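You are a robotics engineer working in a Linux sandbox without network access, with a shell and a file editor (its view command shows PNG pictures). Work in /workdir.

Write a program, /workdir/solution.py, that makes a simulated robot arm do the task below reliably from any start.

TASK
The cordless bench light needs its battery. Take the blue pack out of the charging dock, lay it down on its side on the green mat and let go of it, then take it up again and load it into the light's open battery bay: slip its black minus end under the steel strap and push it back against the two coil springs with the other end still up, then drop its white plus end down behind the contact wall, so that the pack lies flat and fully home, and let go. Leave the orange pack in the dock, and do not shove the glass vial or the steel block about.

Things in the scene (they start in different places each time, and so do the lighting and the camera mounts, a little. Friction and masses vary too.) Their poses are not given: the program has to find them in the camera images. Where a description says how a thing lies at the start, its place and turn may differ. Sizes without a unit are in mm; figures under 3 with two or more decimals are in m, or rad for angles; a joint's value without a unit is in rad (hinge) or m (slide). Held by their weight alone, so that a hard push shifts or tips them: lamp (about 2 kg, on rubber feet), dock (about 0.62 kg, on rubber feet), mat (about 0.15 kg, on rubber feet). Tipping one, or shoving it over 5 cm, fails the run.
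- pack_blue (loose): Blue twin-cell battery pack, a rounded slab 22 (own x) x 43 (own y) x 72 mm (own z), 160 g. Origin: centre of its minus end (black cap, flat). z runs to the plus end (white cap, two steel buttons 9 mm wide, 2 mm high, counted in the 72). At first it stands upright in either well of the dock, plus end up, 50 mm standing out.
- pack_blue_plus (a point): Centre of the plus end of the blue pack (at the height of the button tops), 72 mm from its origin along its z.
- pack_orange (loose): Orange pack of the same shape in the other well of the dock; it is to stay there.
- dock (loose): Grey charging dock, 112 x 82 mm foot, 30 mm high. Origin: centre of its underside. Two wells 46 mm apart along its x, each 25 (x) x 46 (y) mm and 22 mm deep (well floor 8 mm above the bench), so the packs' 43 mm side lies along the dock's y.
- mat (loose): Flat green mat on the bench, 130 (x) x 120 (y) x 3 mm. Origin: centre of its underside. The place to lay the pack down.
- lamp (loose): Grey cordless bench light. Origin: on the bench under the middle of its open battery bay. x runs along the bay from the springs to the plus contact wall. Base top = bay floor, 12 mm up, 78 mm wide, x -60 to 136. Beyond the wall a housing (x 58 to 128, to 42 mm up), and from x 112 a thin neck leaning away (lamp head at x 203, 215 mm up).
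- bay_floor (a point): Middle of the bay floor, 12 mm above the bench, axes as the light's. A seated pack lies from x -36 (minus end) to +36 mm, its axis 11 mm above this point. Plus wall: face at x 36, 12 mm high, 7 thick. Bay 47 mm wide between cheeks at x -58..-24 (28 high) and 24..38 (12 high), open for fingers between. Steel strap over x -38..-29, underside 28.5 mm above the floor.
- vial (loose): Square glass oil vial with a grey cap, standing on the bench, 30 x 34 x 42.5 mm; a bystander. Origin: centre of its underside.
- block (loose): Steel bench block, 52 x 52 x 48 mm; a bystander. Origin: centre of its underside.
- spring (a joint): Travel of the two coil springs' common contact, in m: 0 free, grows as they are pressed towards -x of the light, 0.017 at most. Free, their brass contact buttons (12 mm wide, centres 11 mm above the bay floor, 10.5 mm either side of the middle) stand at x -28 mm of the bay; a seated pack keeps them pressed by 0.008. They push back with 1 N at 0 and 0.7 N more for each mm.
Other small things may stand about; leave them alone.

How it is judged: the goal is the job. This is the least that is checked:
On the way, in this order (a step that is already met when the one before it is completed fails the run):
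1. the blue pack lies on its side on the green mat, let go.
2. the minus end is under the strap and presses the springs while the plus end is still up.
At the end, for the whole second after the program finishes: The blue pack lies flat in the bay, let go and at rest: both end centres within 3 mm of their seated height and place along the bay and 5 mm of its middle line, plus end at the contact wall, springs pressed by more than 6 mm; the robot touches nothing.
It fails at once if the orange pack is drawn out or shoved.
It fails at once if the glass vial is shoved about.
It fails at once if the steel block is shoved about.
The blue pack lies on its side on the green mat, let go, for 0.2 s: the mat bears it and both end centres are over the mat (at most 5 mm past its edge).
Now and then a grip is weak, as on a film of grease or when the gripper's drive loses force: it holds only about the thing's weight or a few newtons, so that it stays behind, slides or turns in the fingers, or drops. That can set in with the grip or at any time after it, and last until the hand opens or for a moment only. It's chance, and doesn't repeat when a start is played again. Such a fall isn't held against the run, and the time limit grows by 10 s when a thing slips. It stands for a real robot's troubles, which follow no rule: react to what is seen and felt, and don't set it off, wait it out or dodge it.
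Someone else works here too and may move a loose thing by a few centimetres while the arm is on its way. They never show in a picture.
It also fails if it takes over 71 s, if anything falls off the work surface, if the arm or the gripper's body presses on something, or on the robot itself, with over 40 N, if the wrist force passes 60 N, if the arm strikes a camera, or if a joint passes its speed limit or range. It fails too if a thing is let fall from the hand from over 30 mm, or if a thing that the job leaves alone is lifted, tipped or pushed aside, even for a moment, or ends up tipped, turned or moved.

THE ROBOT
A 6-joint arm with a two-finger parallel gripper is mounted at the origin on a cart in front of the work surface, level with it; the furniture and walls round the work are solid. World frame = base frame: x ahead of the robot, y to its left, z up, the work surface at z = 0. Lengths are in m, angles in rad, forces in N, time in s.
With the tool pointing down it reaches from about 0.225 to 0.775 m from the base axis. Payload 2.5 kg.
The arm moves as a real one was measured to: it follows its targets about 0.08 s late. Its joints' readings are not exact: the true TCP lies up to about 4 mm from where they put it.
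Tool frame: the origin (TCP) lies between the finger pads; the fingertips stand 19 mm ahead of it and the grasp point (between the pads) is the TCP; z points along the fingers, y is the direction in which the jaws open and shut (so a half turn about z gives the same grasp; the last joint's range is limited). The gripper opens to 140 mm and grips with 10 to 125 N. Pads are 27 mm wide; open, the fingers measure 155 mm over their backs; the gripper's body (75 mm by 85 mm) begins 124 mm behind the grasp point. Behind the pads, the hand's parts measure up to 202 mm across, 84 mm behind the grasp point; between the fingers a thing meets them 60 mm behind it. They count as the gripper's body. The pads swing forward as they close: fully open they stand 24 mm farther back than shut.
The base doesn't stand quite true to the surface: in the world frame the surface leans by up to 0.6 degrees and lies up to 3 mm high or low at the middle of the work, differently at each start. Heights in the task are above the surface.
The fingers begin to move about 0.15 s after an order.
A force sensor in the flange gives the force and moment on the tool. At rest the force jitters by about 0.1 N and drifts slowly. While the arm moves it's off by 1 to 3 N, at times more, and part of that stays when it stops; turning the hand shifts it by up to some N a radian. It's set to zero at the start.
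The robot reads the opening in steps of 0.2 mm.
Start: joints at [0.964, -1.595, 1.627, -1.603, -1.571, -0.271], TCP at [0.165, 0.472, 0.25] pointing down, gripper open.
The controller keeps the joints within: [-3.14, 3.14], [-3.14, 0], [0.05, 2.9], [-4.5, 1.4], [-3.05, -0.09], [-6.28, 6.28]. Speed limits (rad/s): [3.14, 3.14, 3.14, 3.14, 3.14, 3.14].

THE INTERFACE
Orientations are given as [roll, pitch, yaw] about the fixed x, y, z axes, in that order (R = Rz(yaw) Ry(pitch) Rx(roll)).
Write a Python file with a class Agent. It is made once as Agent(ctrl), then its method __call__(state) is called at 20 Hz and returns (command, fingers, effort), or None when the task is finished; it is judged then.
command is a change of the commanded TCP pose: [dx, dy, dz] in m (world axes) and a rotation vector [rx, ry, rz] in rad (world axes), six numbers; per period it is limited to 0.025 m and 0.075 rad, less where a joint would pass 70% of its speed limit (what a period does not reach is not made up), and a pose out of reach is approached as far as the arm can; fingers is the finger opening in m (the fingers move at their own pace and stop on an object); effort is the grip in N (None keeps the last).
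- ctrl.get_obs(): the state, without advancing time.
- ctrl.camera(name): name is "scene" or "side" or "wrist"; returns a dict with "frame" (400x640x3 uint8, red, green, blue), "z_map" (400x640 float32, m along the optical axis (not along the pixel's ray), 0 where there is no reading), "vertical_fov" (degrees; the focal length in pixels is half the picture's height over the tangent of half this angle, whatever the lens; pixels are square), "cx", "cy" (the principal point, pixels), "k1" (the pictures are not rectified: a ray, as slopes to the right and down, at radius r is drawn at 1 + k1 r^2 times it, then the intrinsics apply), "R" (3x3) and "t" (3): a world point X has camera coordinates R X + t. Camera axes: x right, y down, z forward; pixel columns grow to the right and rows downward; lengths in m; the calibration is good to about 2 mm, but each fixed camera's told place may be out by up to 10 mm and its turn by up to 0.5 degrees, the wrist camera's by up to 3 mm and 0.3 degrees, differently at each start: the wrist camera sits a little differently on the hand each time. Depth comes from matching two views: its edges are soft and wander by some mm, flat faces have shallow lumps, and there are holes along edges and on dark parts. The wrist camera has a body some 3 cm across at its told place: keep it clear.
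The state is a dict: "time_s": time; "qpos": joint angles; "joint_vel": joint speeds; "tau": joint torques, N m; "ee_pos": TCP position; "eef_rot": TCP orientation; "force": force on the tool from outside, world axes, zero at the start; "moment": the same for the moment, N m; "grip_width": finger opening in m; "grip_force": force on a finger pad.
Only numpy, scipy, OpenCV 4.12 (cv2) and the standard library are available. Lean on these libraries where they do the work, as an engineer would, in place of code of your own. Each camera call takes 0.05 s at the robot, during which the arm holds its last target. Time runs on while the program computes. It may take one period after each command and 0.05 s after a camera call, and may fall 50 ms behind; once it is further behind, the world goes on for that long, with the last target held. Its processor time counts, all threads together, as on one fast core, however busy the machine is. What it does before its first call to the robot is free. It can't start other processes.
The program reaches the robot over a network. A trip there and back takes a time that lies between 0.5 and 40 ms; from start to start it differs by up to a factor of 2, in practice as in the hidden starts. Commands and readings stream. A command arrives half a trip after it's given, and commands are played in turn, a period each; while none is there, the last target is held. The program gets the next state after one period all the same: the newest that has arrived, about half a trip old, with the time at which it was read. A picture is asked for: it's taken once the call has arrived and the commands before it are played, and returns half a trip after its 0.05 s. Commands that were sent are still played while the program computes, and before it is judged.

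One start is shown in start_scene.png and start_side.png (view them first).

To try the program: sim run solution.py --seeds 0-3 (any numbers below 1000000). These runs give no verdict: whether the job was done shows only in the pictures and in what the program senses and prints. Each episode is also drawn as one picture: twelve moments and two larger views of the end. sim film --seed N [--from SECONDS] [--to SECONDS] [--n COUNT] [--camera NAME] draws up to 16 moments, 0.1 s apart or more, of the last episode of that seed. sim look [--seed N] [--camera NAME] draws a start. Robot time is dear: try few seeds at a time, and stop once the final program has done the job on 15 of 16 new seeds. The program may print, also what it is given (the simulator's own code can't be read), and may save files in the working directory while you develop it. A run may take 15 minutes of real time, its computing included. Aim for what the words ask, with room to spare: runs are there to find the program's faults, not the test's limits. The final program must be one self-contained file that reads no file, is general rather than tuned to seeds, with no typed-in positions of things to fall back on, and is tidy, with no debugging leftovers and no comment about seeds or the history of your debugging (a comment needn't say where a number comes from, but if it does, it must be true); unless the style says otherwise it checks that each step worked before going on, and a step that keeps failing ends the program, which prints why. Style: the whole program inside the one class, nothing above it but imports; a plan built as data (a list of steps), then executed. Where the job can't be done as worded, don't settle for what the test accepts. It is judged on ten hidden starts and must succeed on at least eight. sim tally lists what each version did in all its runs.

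View /workdir/start_scene.png

View /workdir/start_side.png

```bash
cd /workdir; ls -la; sim --help; sim run --help; nproc; python3 -c "import numpy,scipy,cv2;print(numpy.__version__,scipy.__version__,cv2.__version__)"; python3 -c "import matplotlib"
```

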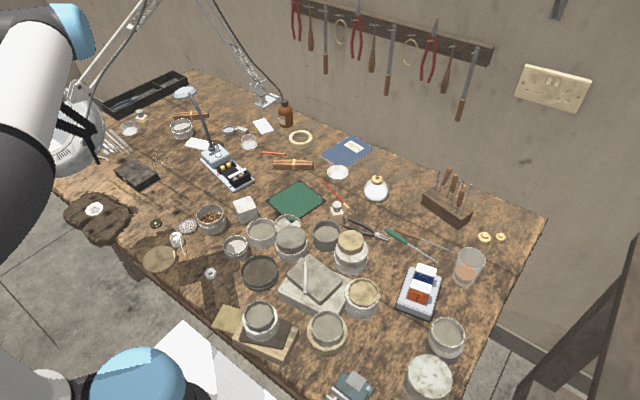

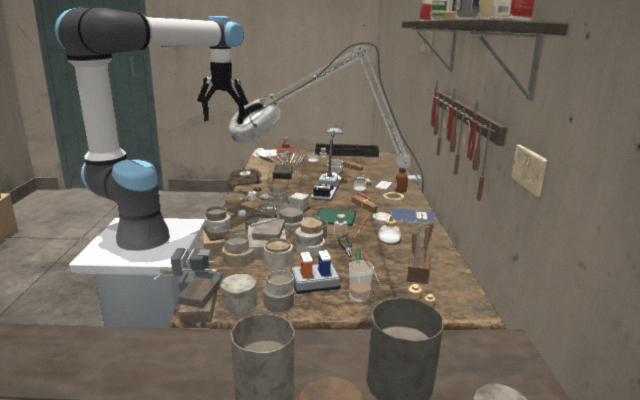

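```text
total 848
drwxr-xr-x  3 agent agent   4096 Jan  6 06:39 .
drwxr-xr-x 23 root  root    4096 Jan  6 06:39 ..
drwxr-xr-x  2 agent agent   4096 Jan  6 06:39 pics
-rw-r--r--  1 agent agent 466670 Jan  1  1970 start_scene.png
-rw-r--r--  1 agent agent 388516 Jan  1  1970 start_side.png
usage: sim [-h] {run,look,film,tally} ...

positional arguments:
  {run,look,film,tally}

options:
  -h, --help            show this help message and exit
usage: sim run [-h] [--seeds SEEDS] [--film] program

positional arguments:
  program

options:
  -h, --help     show this help message and exit
  --seeds SEEDS
  --film
4
2.3.5 1.16.1 4.12.0
Traceback (most recent call last):
  File "<string>", line 1, in <module>
    import matplotlib
ModuleNotFoundError: No module named 'matplotlib'
```

```bash
cd /workdir; sim look --help; sim film --help; mkdir -p d; cat > cap.py <<'E'
import numpy as np, pickle, time, os
class Agent:
    def __init__(s,ctrl):
        d={n:ctrl.camera(n) for n in ("scene","side","wrist")}
        d['obs']=ctrl.get_obs()
        k=len([f for f in os.listdir('/workdir/d') if f.startswith('s')])
        pickle.dump(d,open('/workdir/d/s%d_%d.pkl'%(k,os.getpid()),'wb'))
        print(d['obs'])
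        for n in ("scene","side","wrist"):
            print(n,{k:v for k,v in d[n].items() if k not in('frame','z_map')}, -d[n]['R'].T@d[n]['t'])
    def __call__(s,st): return None
E
time sim run cap.py --seeds 0-5; ls d pics
```

```text
usage: sim look [-h] [--seed SEED] [--camera CAMERA]

options:
  -h, --help       show this help message and exit
  --seed SEED
  --camera CAMERA
usage: sim film [-h] [--seed SEED] [--from START] [--to STOP] [--n N]
                [--camera CAMERA]

options:
  -h, --help       show this help message and exit
  --seed SEED
  --from START
  --to STOP
  --n N
  --camera CAMERA
seed 0: ran (1.54 s)
  peaks (forces smoothed over 0.04 s; joint_speed as a share of its limit): {'wrist_N': 0.02, 'joint_speed': 0.0}
  printed:
    {'time_s': 0.225, 'qpos': array([ 0.963696, -1.5945  ,  1.6272  , -1.6035  , -1.5708  , -0.271296]), 'joint_vel': array([ 0.0014379 ,  0.00092715,  0.00025008,  0.00086624,  0.00076562,
           -0.00056738]), 'tau': array([ 2.02468146e-03, -2.28850723e+01, -2.37374517e+01, -2.63077691e+00,
            3.89447016e-02, -4.30373866e-02]), 'ee_pos': array([0.16476081, 0.47208292, 0.25019886]), 'eef_rot': array([ 3.14158813e+00, -2.55450898e-06,  1.23499200e+00]), 'force': array([ 0.24911145,  0.05252725, -0.15319004]), 'moment': array([ 0.00266468, -0.00582162, -0.00036164]), 'grip_force': 0.0, 'grip_width': 0.14007}
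    scene {'vertical_fov': 53.114308880995495, 'cx': 315.7456497322815, 'cy': 198.63889580977656, 'k1': 0.011704239126707068, 'R': array([[ 0.59886536, -0.80019853, -0.0322893 ],
           [-0.57685171, -0.40304403, -0.71049111],
           [ 0.55551993,  0.44411465, -0.70296499]]), 't': array([-0.25635851,  0.41202554,  0.73528193])} [-0.0172619  -0.36562275  0.8013403 ]
    side {'vertical_fov': 47.38180044782786, 'cx': 327.51790506289814, 'cy': 200.8163872653273, 'k1': -0.06365264195921178, 'R': array([[ 0.99833809, -0.05197966, -0.02488313],
           [-0.04151842, -0.34930144, -0.93609013],
           [ 0.03996593,  0.93556754, -0.35087905]]), 't': array([-0.55343803,  0.13421942,  1.31270698])} [ 0.50562728 -1.21001052  0.57247158]
    wrist {'vertical_fov': 63.93137452553834, 'cx': 320.6911859646535, 'cy': 196.51594723472155, 'k1': -0.00958569305024589, 'R': array([[ 9.44171695e-01, -3.29452737e-01,  8.39687304e-04],
           [-3.19756389e-01, -9.15763350e-01,  2.43173473e-01],
           [-7.93452113e-02, -2.29866006e-01, -9.69982452e-01]]), 't': array([0.0092847 , 0.45376507, 0.58275991])} [0.18256714 0.55255698 0.45491547]
seed 1: ran (1.57 s)
  peaks (forces smoothed over 0.04 s; joint_speed as a share of its limit): {'wrist_N': 0.03, 'joint_speed': 0.0}
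  printed:
    {'time_s': 0.25, 'qpos': array([ 0.963696, -1.5945  ,  1.6272  , -1.6035  , -1.5708  , -0.271308]), 'joint_vel': array([-0.00128863,  0.00090964, -0.0005458 ,  0.00071594,  0.00038905,
            0.00034717]), 'tau': array([-2.46525562e-01, -2.25321458e+01, -2.37427441e+01, -2.64405101e+00,
           -1.76750892e-02,  1.07585589e-02]), 'ee_pos': array([0.16476081, 0.47208292, 0.25019886]), 'eef_rot': array([ 3.14158813e+00, -2.55445470e-06,  1.23500400e+00]), 'force': array([-0.06768412,  0.01578707, -0.35906791]), 'moment': array([ 0.00296774, -0.01396537, -0.00105671]), 'grip_force': 0.0, 'grip_width': 0.14007}
    scene {'vertical_fov': 53.114308880995495, 'cx': 315.7456497322815, 'cy': 198.63889580977656, 'k1': 0.011704239126707068, 'R': array([[ 0.61035827, -0.79207358, -0.00906779],
           [-0.5597352 , -0.42316573, -0.71247967],
           [ 0.56049914,  0.43994342, -0.70163417]]), 't': array([-0.26728922,  0.43305225,  0.71078061])} [ 0.00714485 -0.34116311  0.80482516]
    side {'vertical_fov': 47.38180044782786, 'cx': 327.51790506289814, 'cy': 200.8163872653273, 'k1': -0.06365264195921178, 'R': array([[ 0.99906479, -0.03815227, -0.02034562],
           [-0.03355192, -0.38726201, -0.921359  ],
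           [ 0.02727285,  0.92117997, -0.38817992]]), 't': array([-0.56132354,  0.10669629,  1.32634416])} [ 0.52820527 -1.20189802  0.60174528]
    wrist {'vertical_fov': 63.93137452553834, 'cx': 320.6911859646535, 'cy': 196.51594723472155, 'k1': -0.00958569305024589, 'R': array([[ 9.44171729e-01, -3.29452638e-01,  8.39555008e-04],
           [-3.19756237e-01, -9.15763320e-01,  2.43173786e-01],
           [-7.93454115e-02, -2.29866267e-01, -9.69982374e-01]]), 't': array([0.00928518, 0.453764  , 0.58276374])} [0.18256669 0.55255718 0.45491926]
seed 2: ran (1.57 s)
  peaks (forces smoothed over 0.04 s; joint_speed as a share of its limit): {'wrist_N': 0.05, 'joint_speed': 0.0}
  printed:
    {'time_s': 0.25, 'qpos': array([ 0.963696, -1.5945  ,  1.6272  , -1.6035  , -1.5708  , -0.271296]), 'joint_vel': array([-1.47665715e-03,  1.03501571e-03, -2.21949602e-03, -1.76721960e-03,
           -8.59101517e-05,  2.91955311e-03]), 'tau': array([-1.52974780e-02, -2.30251903e+01, -2.36649566e+01, -2.54231786e+00,
            2.15766614e-02,  6.15028933e-02]), 'ee_pos': array([0.16476081, 0.47208292, 0.25019886]), 'eef_rot': array([ 3.14158813e+00, -2.55450898e-06,  1.23499200e+00]), 'force': array([-0.03922253, -0.18305568,  0.05893021]), 'moment': array([ 0.00667911, -0.00603115, -0.00510778]), 'grip_force': 0.0, 'grip_width': 0.14007}
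    scene {'vertical_fov': 53.114308880995495, 'cx': 315.7456497322815, 'cy': 198.63889580977656, 'k1': 0.011704239126707068, 'R': array([[ 0.61319429, -0.78991348, -0.00542722],
           [-0.55594155, -0.42666523, -0.7133623 ],
           [ 0.56117889,  0.44044691, -0.70077441]]), 't': array([-0.26784377,  0.40235177,  0.73539385])} [-0.02476317 -0.36380584  0.80091413]
    side {'vertical_fov': 47.38180044782786, 'cx': 327.51790506289814, 'cy': 200.8163872653273, 'k1': -0.06365264195921178, 'R': array([[ 0.99892505, -0.04474221, -0.0121195 ],
           [-0.02690067, -0.34661313, -0.93762236],
           [ 0.03775052,  0.93694048, -0.34744414]]), 't': array([-0.57477791,  0.14537244,  1.31661666])} [ 0.5283677  -1.20892029  0.58678917]
    wrist {'vertical_fov': 63.93137452553834, 'cx': 320.6911859646535, 'cy': 196.51594723472155, 'k1': -0.00958569305024589, 'R': array([[ 9.44171784e-01, -3.29452482e-01,  8.39607205e-04],
           [-3.19756117e-01, -9.15763423e-01,  2.43173556e-01],
           [-7.93452500e-02, -2.29866080e-01, -9.69982431e-01]]), 't': array([0.00928733, 0.45375856, 0.58276606])} [0.18256296 0.55255338 0.45492296]
seed 3: ran (1.56 s)
  peaks (forces smoothed over 0.04 s; joint_speed as a share of its limit): {'wrist_N': 0.03, 'joint_speed': 0.0}
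  printed:
    {'time_s': 0.2417, 'qpos': array([ 0.963696, -1.5945  ,  1.6272  , -1.6035  , -1.5708  , -0.271308]), 'joint_vel': array([ 2.94679212e-03, -8.97760730e-04,  2.32074765e-04, -5.00486433e-05,
           -5.27868460e-04, -3.08486071e-04]), 'tau': array([  0.33424702, -23.12384355, -23.63731794,  -2.67455681,
             0.05359282,  -0.0541584 ]), 'ee_pos': array([0.16476081, 0.47208292, 0.25019886]), 'eef_rot': array([ 3.14158813e+00, -2.55445470e-06,  1.23500400e+00]), 'force': array([-0.29642223,  0.09739463,  0.10591589]), 'moment': array([-0.00267097,  0.00382743, -0.00166959]), 'grip_force': 0.0, 'grip_width': 0.14007}
    scene {'vertical_fov': 53.114308880995495, 'cx': 315.7456497322815, 'cy': 198.63889580977656, 'k1': 0.011704239126707068, 'R': array([[ 0.64488796, -0.76384862,  0.0255891 ],
           [-0.51842113, -0.46179353, -0.71971263],
           [ 0.56156838,  0.45086808, -0.69380035]]), 't': array([-0.27307931,  0.40507361,  0.72402653])} [-0.02048613 -0.34797133  0.80085431]
    side {'vertical_fov': 47.38180044782786, 'cx': 327.51790506289814, 'cy': 200.8163872653273, 'k1': -0.06365264195921178, 'R': array([[ 0.99823578, -0.04611839,  0.03739537],
           [ 0.01743266, -0.3744121 , -0.92709853],
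           [ 0.05675757,  0.92611483, -0.37294759]]), 't': array([-0.57594761,  0.08365968,  1.30863541])} [ 0.49919813 -1.20718524  0.58715097]
    wrist {'vertical_fov': 63.93137452553834, 'cx': 320.6911859646535, 'cy': 196.51594723472155, 'k1': -0.00958569305024589, 'R': array([[ 9.44171665e-01, -3.29452821e-01,  8.39702709e-04],
           [-3.19756462e-01, -9.15763286e-01,  2.43173619e-01],
           [-7.93452657e-02, -2.29866141e-01, -9.69982415e-01]]), 't': array([0.0092856 , 0.45376284, 0.58276199])} [0.1825658  0.55255576 0.45491793]
seed 4: ran (1.57 s)
  peaks (forces smoothed over 0.04 s; joint_speed as a share of its limit): {'wrist_N': 0.02, 'joint_speed': 0.0}
  printed:
    {'time_s': 0.25, 'qpos': array([ 0.963696, -1.5945  ,  1.6272  , -1.6035  , -1.5708  , -0.271296]), 'joint_vel': array([-0.00028022,  0.00047818,  0.00155996, -0.00113368,  0.00373173,
           -0.00090803]), 'tau': array([-1.75277876e-01, -2.26654015e+01, -2.37234682e+01, -2.63345396e+00,
            7.29599755e-02,  9.94147758e-03]), 'ee_pos': array([0.16476081, 0.47208292, 0.25019886]), 'eef_rot': array([ 3.14158813e+00, -2.55450898e-06,  1.23499200e+00]), 'force': array([0.11725526, 0.02616486, 0.0279433 ]), 'moment': array([ 0.00885793,  0.00295802, -0.00151057]), 'grip_force': 0.0, 'grip_width': 0.14007}
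    scene {'vertical_fov': 53.114308880995495, 'cx': 315.7456497322815, 'cy': 198.63889580977656, 'k1': 0.011704239126707068, 'R': array([[ 6.06119390e-01, -7.95373667e-01, -1.19235746e-04],
           [-5.76825545e-01, -4.39470226e-01, -6.88576946e-01],
           [ 5.47623570e-01,  4.17428617e-01, -7.25163275e-01]]), 't': array([-0.26508404,  0.42522248,  0.74413706])} [-0.00155523 -0.33459235  0.83238766]
    side {'vertical_fov': 47.38180044782786, 'cx': 327.51790506289814, 'cy': 200.8163872653273, 'k1': -0.06365264195921178, 'R': array([[ 0.99904488, -0.04174676,  0.01290485],
           [-0.00342791, -0.36930187, -0.92930317],
           [ 0.04356118,  0.92837134, -0.36909224]]), 't': array([-0.57310489,  0.12230601,  1.31683217])} [ 0.51561399 -1.20126667  0.60708773]
    wrist {'vertical_fov': 63.93137452553834, 'cx': 320.6911859646535, 'cy': 196.51594723472155, 'k1': -0.00958569305024589, 'R': array([[ 9.44171696e-01, -3.29452734e-01,  8.39657334e-04],
           [-3.19756366e-01, -9.15763314e-01,  2.43173641e-01],
           [-7.93452934e-02, -2.29866154e-01, -9.69982410e-01]]), 't': array([0.00928456, 0.45376563, 0.58276441])} [0.18256784 0.55255855 0.45491959]
seed 5: ran (1.54 s)
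  peaks (forces smoothed over 0.04 s; joint_speed as a share of its limit): {'wrist_N': 0.02, 'joint_speed': 0.0}
  printed:
    {'time_s': 0.225, 'qpos': array([ 0.963696, -1.5945  ,  1.6272  , -1.6035  , -1.5708  , -0.271308]), 'joint_vel': array([4.72248811e-04, 7.89975125e-04, 2.78801672e-04, 2.39877055e-05,
           1.14146164e-03, 1.31629557e-03]), 'tau': array([ 3.53967830e-02, -2.30144883e+01, -2.36716984e+01, -2.65183067e+00,
           -2.57336483e-03, -5.68472960e-02]), 'ee_pos': array([0.16476081, 0.47208292, 0.25019886]), 'eef_rot': array([ 3.14158813e+00, -2.55445470e-06,  1.23500400e+00]), 'force': array([-0.02821119, -0.02447556,  0.13935464]), 'moment': array([-0.00608034, -0.00221562, -0.00369702]), 'grip_force': 0.0, 'grip_width': 0.14007}
    scene {'vertical_fov': 53.114308880995495, 'cx': 315.7456497322815, 'cy': 198.63889580977656, 'k1': 0.011704239126707068, 'R': array([[ 0.59347263, -0.8046887 , -0.01631983],
           [-0.556696  , -0.39576058, -0.7303856 ],
           [ 0.58127429,  0.44254904, -0.68284005]]), 't': array([-0.2538406 ,  0.44315127,  0.69810664])} [-0.00844346 -0.33782729  0.79622385]
    side {'vertical_fov': 47.38180044782786, 'cx': 327.51790506289814, 'cy': 200.8163872653273, 'k1': -0.06365264195921178, 'R': array([[ 0.99948308, -0.02615774, -0.01869072],
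           [-0.02663136, -0.34796458, -0.93712935],
           [ 0.01800948,  0.93714269, -0.34848133]]), 't': array([-0.55288729,  0.1308123 ,  1.33264159])} [ 0.53208502 -1.21781956  0.5766549 ]
    wrist {'vertical_fov': 63.93137452553834, 'cx': 320.6911859646535, 'cy': 196.51594723472155, 'k1': -0.00958569305024589, 'R': array([[ 9.44171636e-01, -3.29452906e-01,  8.39671363e-04],
           [-3.19756535e-01, -9.15763251e-01,  2.43173655e-01],
           [-7.93453271e-02, -2.29866158e-01, -9.69982406e-01]]), 't': array([0.0092872 , 0.45375889, 0.58276369])} [0.18256324 0.55255306 0.45492052]
6 run
d:
s0_891.pkl
s1_892.pkl
s2_887.pkl
s3_888.pkl
s4_927.pkl
s5_924.pkl

pics:

real	0m27.704s
user	0m0.042s
sys	0m0.012s
```

```bash
cd /workdir; cat > u.py <<'E'
import numpy as np, cv2, pickle, glob
def cloud(c):
    h,w=c['z_map'].shape; f=h/2/np.tan(np.radians(c['vertical_fov'])/2)
    u,v=np.meshgrid(np.arange(w),np.arange(h))
    xd=(u-c['cx'])/f; yd=(v-c['cy'])/f; x,y=xd,yd
    for _ in range(6):
        s=1+c['k1']*(x*x+y*y); x=xd/s;y=yd/s
    z=c['z_map']; P=np.stack([x*z,y*z,z],-1)
    return (P-c['t'])@c['R'], z>0
def proj(c,X):
    h,w=c['z_map'].shape; f=h/2/np.tan(np.radians(c['vertical_fov'])/2)
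    p=X@c['R'].T+c['t']; x=p[...,0]/p[...,2];y=p[...,1]/p[...,2]; s=1+c['k1']*(x*x+y*y)
    return np.stack([c['cx']+f*x*s,c['cy']+f*y*s],-1)
def ortho(c,x0,x1,y0,y1,res,z=0):
    X,Y=np.meshgrid(np.arange(x1,x0,-res),np.arange(y1,y0,-res),indexing='ij')
    uv=proj(c,np.stack([X,Y,0*X+z],-1)).astype('f')
    return cv2.remap(c['frame'],uv[...,0],uv[...,1],cv2.INTER_CUBIC)
def hmap(c,x0,x1,y0,y1,res):
    P,m=cloud(c);P=P[m];col=c['frame'][m];o=np.argsort(P[:,2]);P=P[o];col=col[o]
    H=np.full((int((x1-x0)/res),int((y1-y0)/res)),-1.);C=np.zeros(H.shape+(3,),'uint8')
    i=((x1-P[:,0])/res).astype(int);j=((y1-P[:,1])/res).astype(int);k=(i>=0)&(j>=0)&(i<H.shape[0])&(j<H.shape[1])
    H[i[k],j[k]]=P[k,2];C[i[k],j[k]]=col[k];return H,C
def save(n,im): cv2.imwrite(n,im[...,::-1])
E
python3 -c "
from u import *
D=[pickle.load(open(f,'rb')) for f in sorted(glob.glob('d/s*'))]
o=[ortho(d['scene'],.15,.9,-.6,.6,.0015,0.01) for d in D]
for im in o:
  for x in np.arange(.2,.9,.1): cv2.putText(im,'%.1f'%x,(0,int((.9-x)/.0015)),0,.4,(255,255,0))
  for y in np.arange(-.5,.6,.1): cv2.putText(im,'|%.1f'%y,(int((.6-y)/.0015),12),0,.4,(255,255,0))
save('a.png',np.vstack([np.hstack(o[i:i+2]) for i in (0,2,4)]))
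d=D[0]
H,C=hmap(d['scene'],0,.95,-.7,.9,.004);H2,C=hmap(d['side'],0,.95,-.7,.9,.004)
H=np.maximum(H,H2)
im=cv2.applyColorMap(np.clip(H/.4*255,0,255).astype('uint8'),cv2.COLORMAP_TURBO)[...,::-1].copy();im[H==-1]=0
im=cv2.resize(im,None,fx=3,fy=3,interpolation=0)
for x in np.arange(.1,.9,.1): cv2.putText(im,'%.1f'%x,(0,int((.95-x)/.004*3)),0,.4,(255,255,255))
for y in np.arange(-.6,.9,.1): cv2.putText(im,'|%.1f'%y,(int((.9-y)/.004*3),12),0,.4,(255,255,255))
save('b.png',np.vstack([im,cv2.resize(d['wrist']['frame'],(im.shape[1],700))]))
"
```

View /workdir/a.png

View /workdir/b.png

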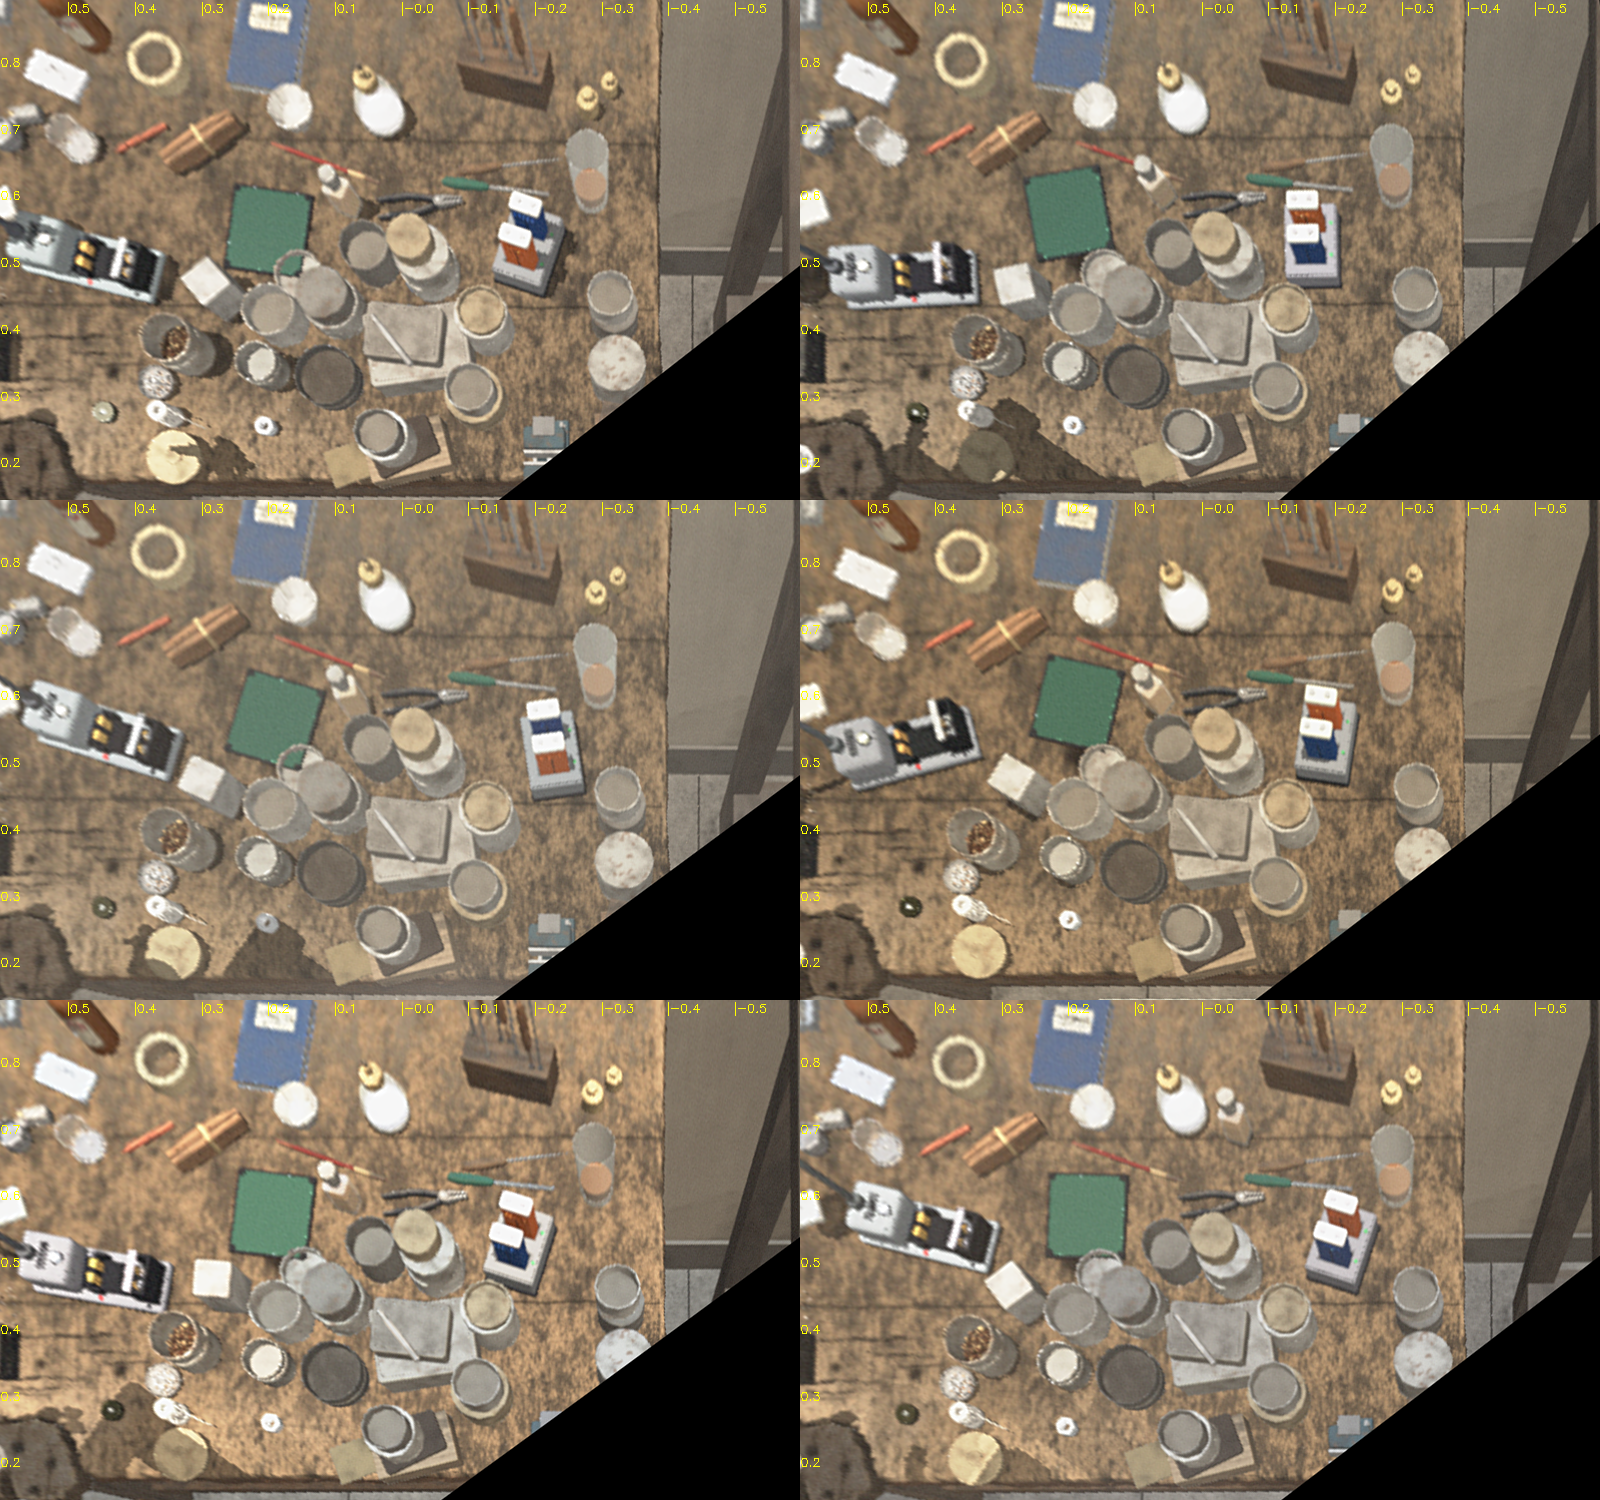

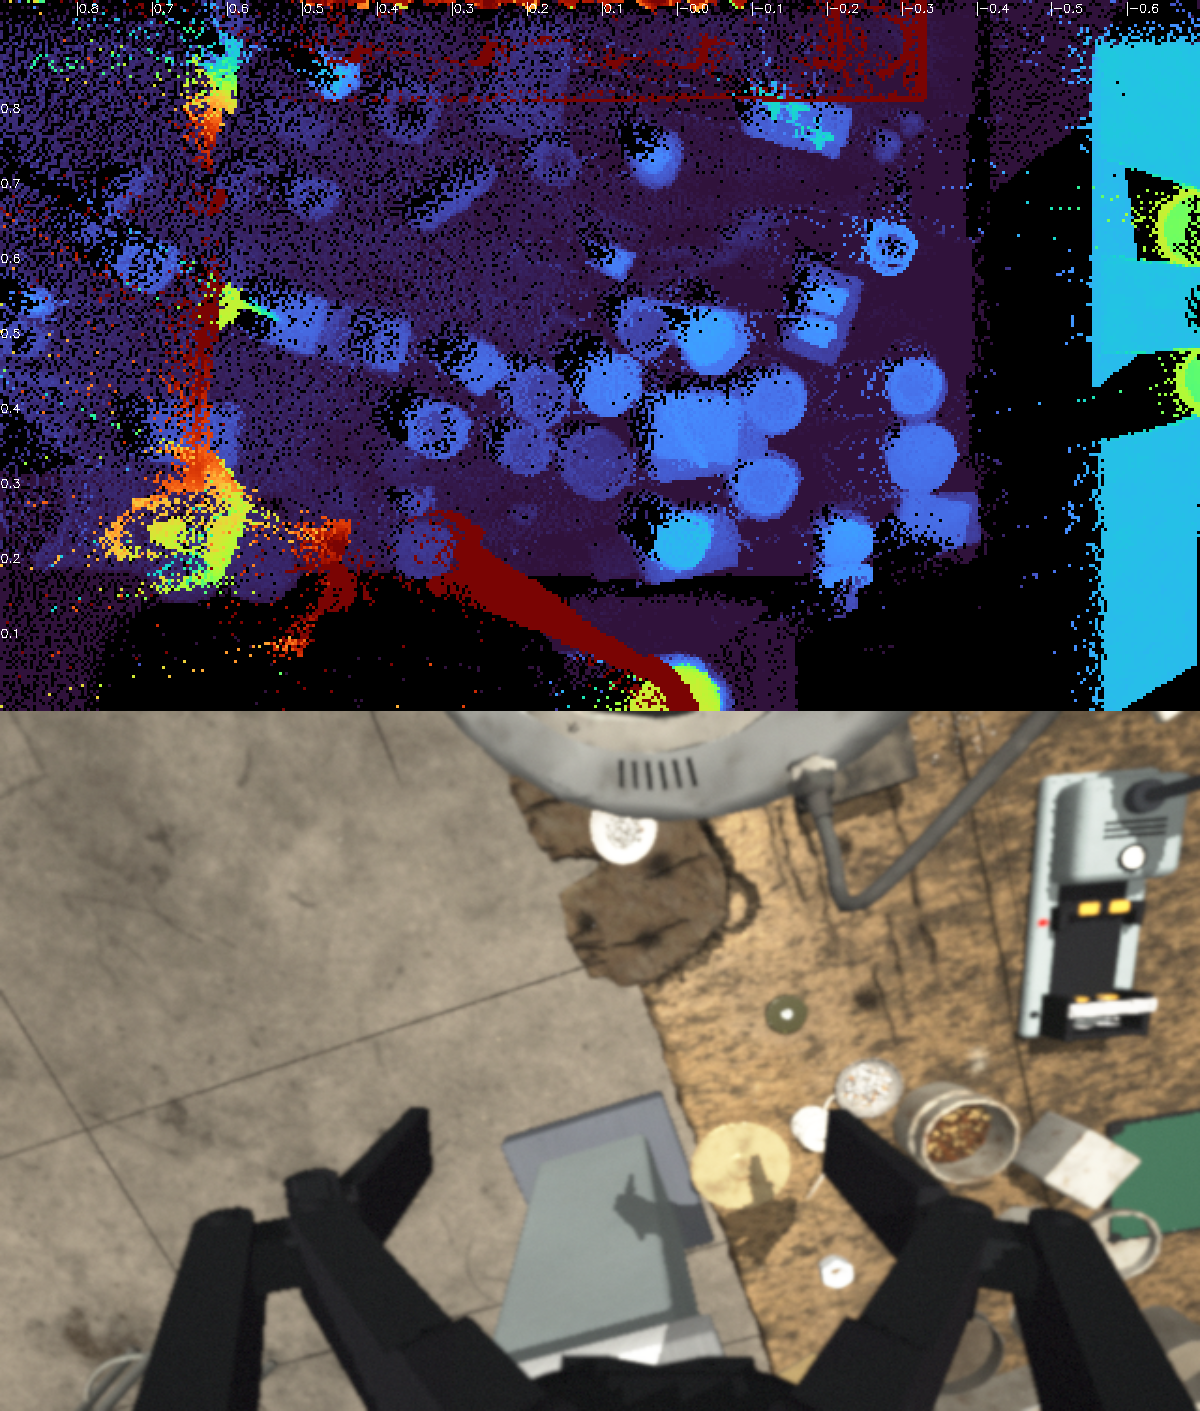

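```bash
cd /workdir; cat > ex.py <<'E'
import numpy as np, pickle, os
from scipy.spatial.transform import Rotation as Ro
def down(yaw,lean=0): return Ro.from_euler('z',yaw)*Ro.from_euler('y',lean)*Ro.from_euler('x',np.pi)
class Agent:
    def __init__(s,ctrl):
        s.c=ctrl; st=ctrl.get_obs(); s.p=st['ee_pos'].copy(); s.R=Ro.from_euler('xyz',st['eef_rot']); s.w=.14; s.g=s.run(); s.L=[]; s.T=[]
    def __call__(s,st):
        s.st=st; s.T.append((s.p.copy(),s.R.as_rotvec(),st)); return next(s.g,None)
    def mv(s,p,R):
        p0,R0=s.p.copy(),s.R; d=np.array(p)-p0; r=(R*R0.inv()).as_rotvec()
        n=int(max(np.linalg.norm(d)/.35,np.linalg.norm(r)/1.2,.3)*1.57*20)+1; a=0
        for i in range(1,n+1):
            b=.5-.5*np.cos(np.pi*i/n); s.p=p0+d*b; s.R=Ro.from_rotvec(r*b)*R0
            yield np.r_[d,r]*(b-a),s.w,40; a=b
        for i in range(8): yield np.zeros(6),s.w,40
    def snap(s):
        d=s.c.camera('wrist'); d['st']=s.c.get_obs(); s.L.append(d); print(s.st['time_s'],np.round((s.st['ee_pos']-s.p)*1e3,2),s.st['force'].round(2),s.st['qpos'].round(2))
    def run(s):
        s.L.append(s.c.camera('scene'))
        s.w=.08
        for p,y,l in [((.45,.3,.25),1.57,0),((.5,.39,.14),1.57,0),((.5,.39,.08),1.57,0),((.56,.17,.14),1.57,0),((.56,.17,.07),1.57,0),((.55,.1,.2),1.57,0),((.53,-.19,.2),0,0),((.53,-.19,.13),0,0),((.47,-.19,.14),0,-.78),((.53,-.19,.2),1.57,0),((.53,-.19,.17),3.14,0),((.62,-.19,.14),3.14,-.7)]:
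            yield from s.mv(p,down(y,l)); s.snap()
        pickle.dump((s.L,s.T),open('/workdir/d/e%d.pkl'%os.getpid(),'wb'))
E
time sim run ex.py --seeds 0-1; ls d pics
```

```text
seed 0: ran (21.17 s, 0.05 s of it while the program computed)
  peaks (forces smoothed over 0.04 s; joint_speed as a share of its limit): {'wrist_N': 1.9, 'joint_speed': 0.7}
  printed:
    1.9667 [ 0.   -0.01 -0.01] [-2.65  0.61 -0.58] [ 0.34 -1.5   1.53 -1.6  -1.57 -1.23]
    3.1417 [-0.    0.   -0.01] [-2.57  0.08 -0.15] [ 0.45 -1.23  1.49 -1.83 -1.57 -1.12]
    4.125 [-0.    0.   -0.01] [-3.3   0.11  0.23] [ 0.45 -1.19  1.59 -1.97 -1.57 -1.12]
    5.7083 [-0.   -0.01  0.  ] [-2.96  0.15 -0.11] [ 0.06 -1.35  1.64 -1.86 -1.57 -1.51]
    6.6917 [-0. -0. -0.] [-3.06  0.24  0.32] [ 0.06 -1.29  1.75 -2.04 -1.57 -1.51]
    7.875 [-0.   -0.01  0.  ] [-2.41  1.05 -0.9 ] [-0.06 -1.44  1.59 -1.72 -1.57 -1.63]
    10.4583 [-0.  0.  0.] [ 6.92 -6.44  0.21] [-0.58 -1.43  1.58 -1.72 -1.57 -0.58]
    11.4417 [-0.    0.   -0.01] [ 5.92 -7.06 -0.55] [-0.58 -1.39  1.72 -1.9  -1.57 -0.58]
    12.9667 [-0.01 -0.01 -0.01] [ 5.09 -6.79  5.99] [-1.12 -1.87  2.53 -2.63 -0.89 -0.97]
    15.7 [-0.01  0.01 -0.01] [-3.39 -0.11 -0.53] [-0.58 -1.43  1.58 -1.72 -1.57 -2.15]
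    18.2833 [-0. -0. -0.] [-9.44 -9.13 -0.1 ] [-0.58 -1.42  1.64 -1.8  -1.57 -3.72]
    19.7167 [-0.54 -0.06  0.22] [-8.6  -8.91  5.8 ] [-0.38 -0.47  0.22 -0.66 -1.81 -3.44]
seed 1: ran (21.28 s)
  peaks (forces smoothed over 0.04 s; joint_speed as a share of its limit): {'wrist_N': 1.92, 'joint_speed': 0.7}
  printed:
    1.975 [ 0.   -0.01 -0.01] [ 1.19  1.44 -0.09] [ 0.34 -1.5   1.53 -1.6  -1.57 -1.23]
    3.175 [-0.    0.01 -0.02] [1.05 1.67 0.25] [ 0.45 -1.23  1.49 -1.83 -1.57 -1.12]
    4.1667 [-0.   -0.   -0.01] [0.98 1.87 0.18] [ 0.45 -1.19  1.59 -1.97 -1.57 -1.12]
    5.7583 [ 0.   -0.01  0.  ] [1.   1.78 0.02] [ 0.06 -1.35  1.64 -1.86 -1.57 -1.51]
    6.75 [ 0. -0. -0.] [2.11 1.98 0.14] [ 0.06 -1.29  1.75 -2.04 -1.57 -1.51]
    7.95 [-0.   -0.01  0.  ] [2.04 1.54 0.05] [-0.06 -1.44  1.59 -1.72 -1.57 -1.63]
    10.55 [-0.   -0.   -0.01] [-5.75  0.28 -0.11] [-0.58 -1.43  1.58 -1.72 -1.57 -0.58]
    11.5417 [-0.   -0.   -0.01] [-6.38 -0.19  0.06] [-0.58 -1.39  1.72 -1.9  -1.57 -0.58]
    13.0833 [-0.01 -0.01 -0.  ] [-8.37  0.14 -3.44] [-1.12 -1.87  2.53 -2.63 -0.89 -0.97]
    15.825 [ 0.  0. -0.] [ 1.26  1.63 -0.47] [-0.58 -1.43  1.58 -1.72 -1.57 -2.15]
    18.425 [-0.01 -0.   -0.01] [-0.27  9.1   0.58] [-0.58 -1.42  1.64 -1.8  -1.57 -3.72]
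    19.875 [-0.53 -0.06  0.21] [ 1.72  9.11 -3.08] [-0.38 -0.47  0.22 -0.66 -1.81 -3.44]
seed 0 drawn, picture: /workdir/pics/film_8_0.png
seed 1 drawn, picture: /workdir/pics/film_8_1.png
2 run
d:
e991.pkl
e992.pkl
s0_891.pkl
s1_892.pkl
s2_887.pkl
s3_888.pkl
s4_927.pkl
s5_924.pkl

pics:
film_8_0.png
film_8_1.png

real	0m46.598s
user	0m0.042s
sys	0m0.008s
```

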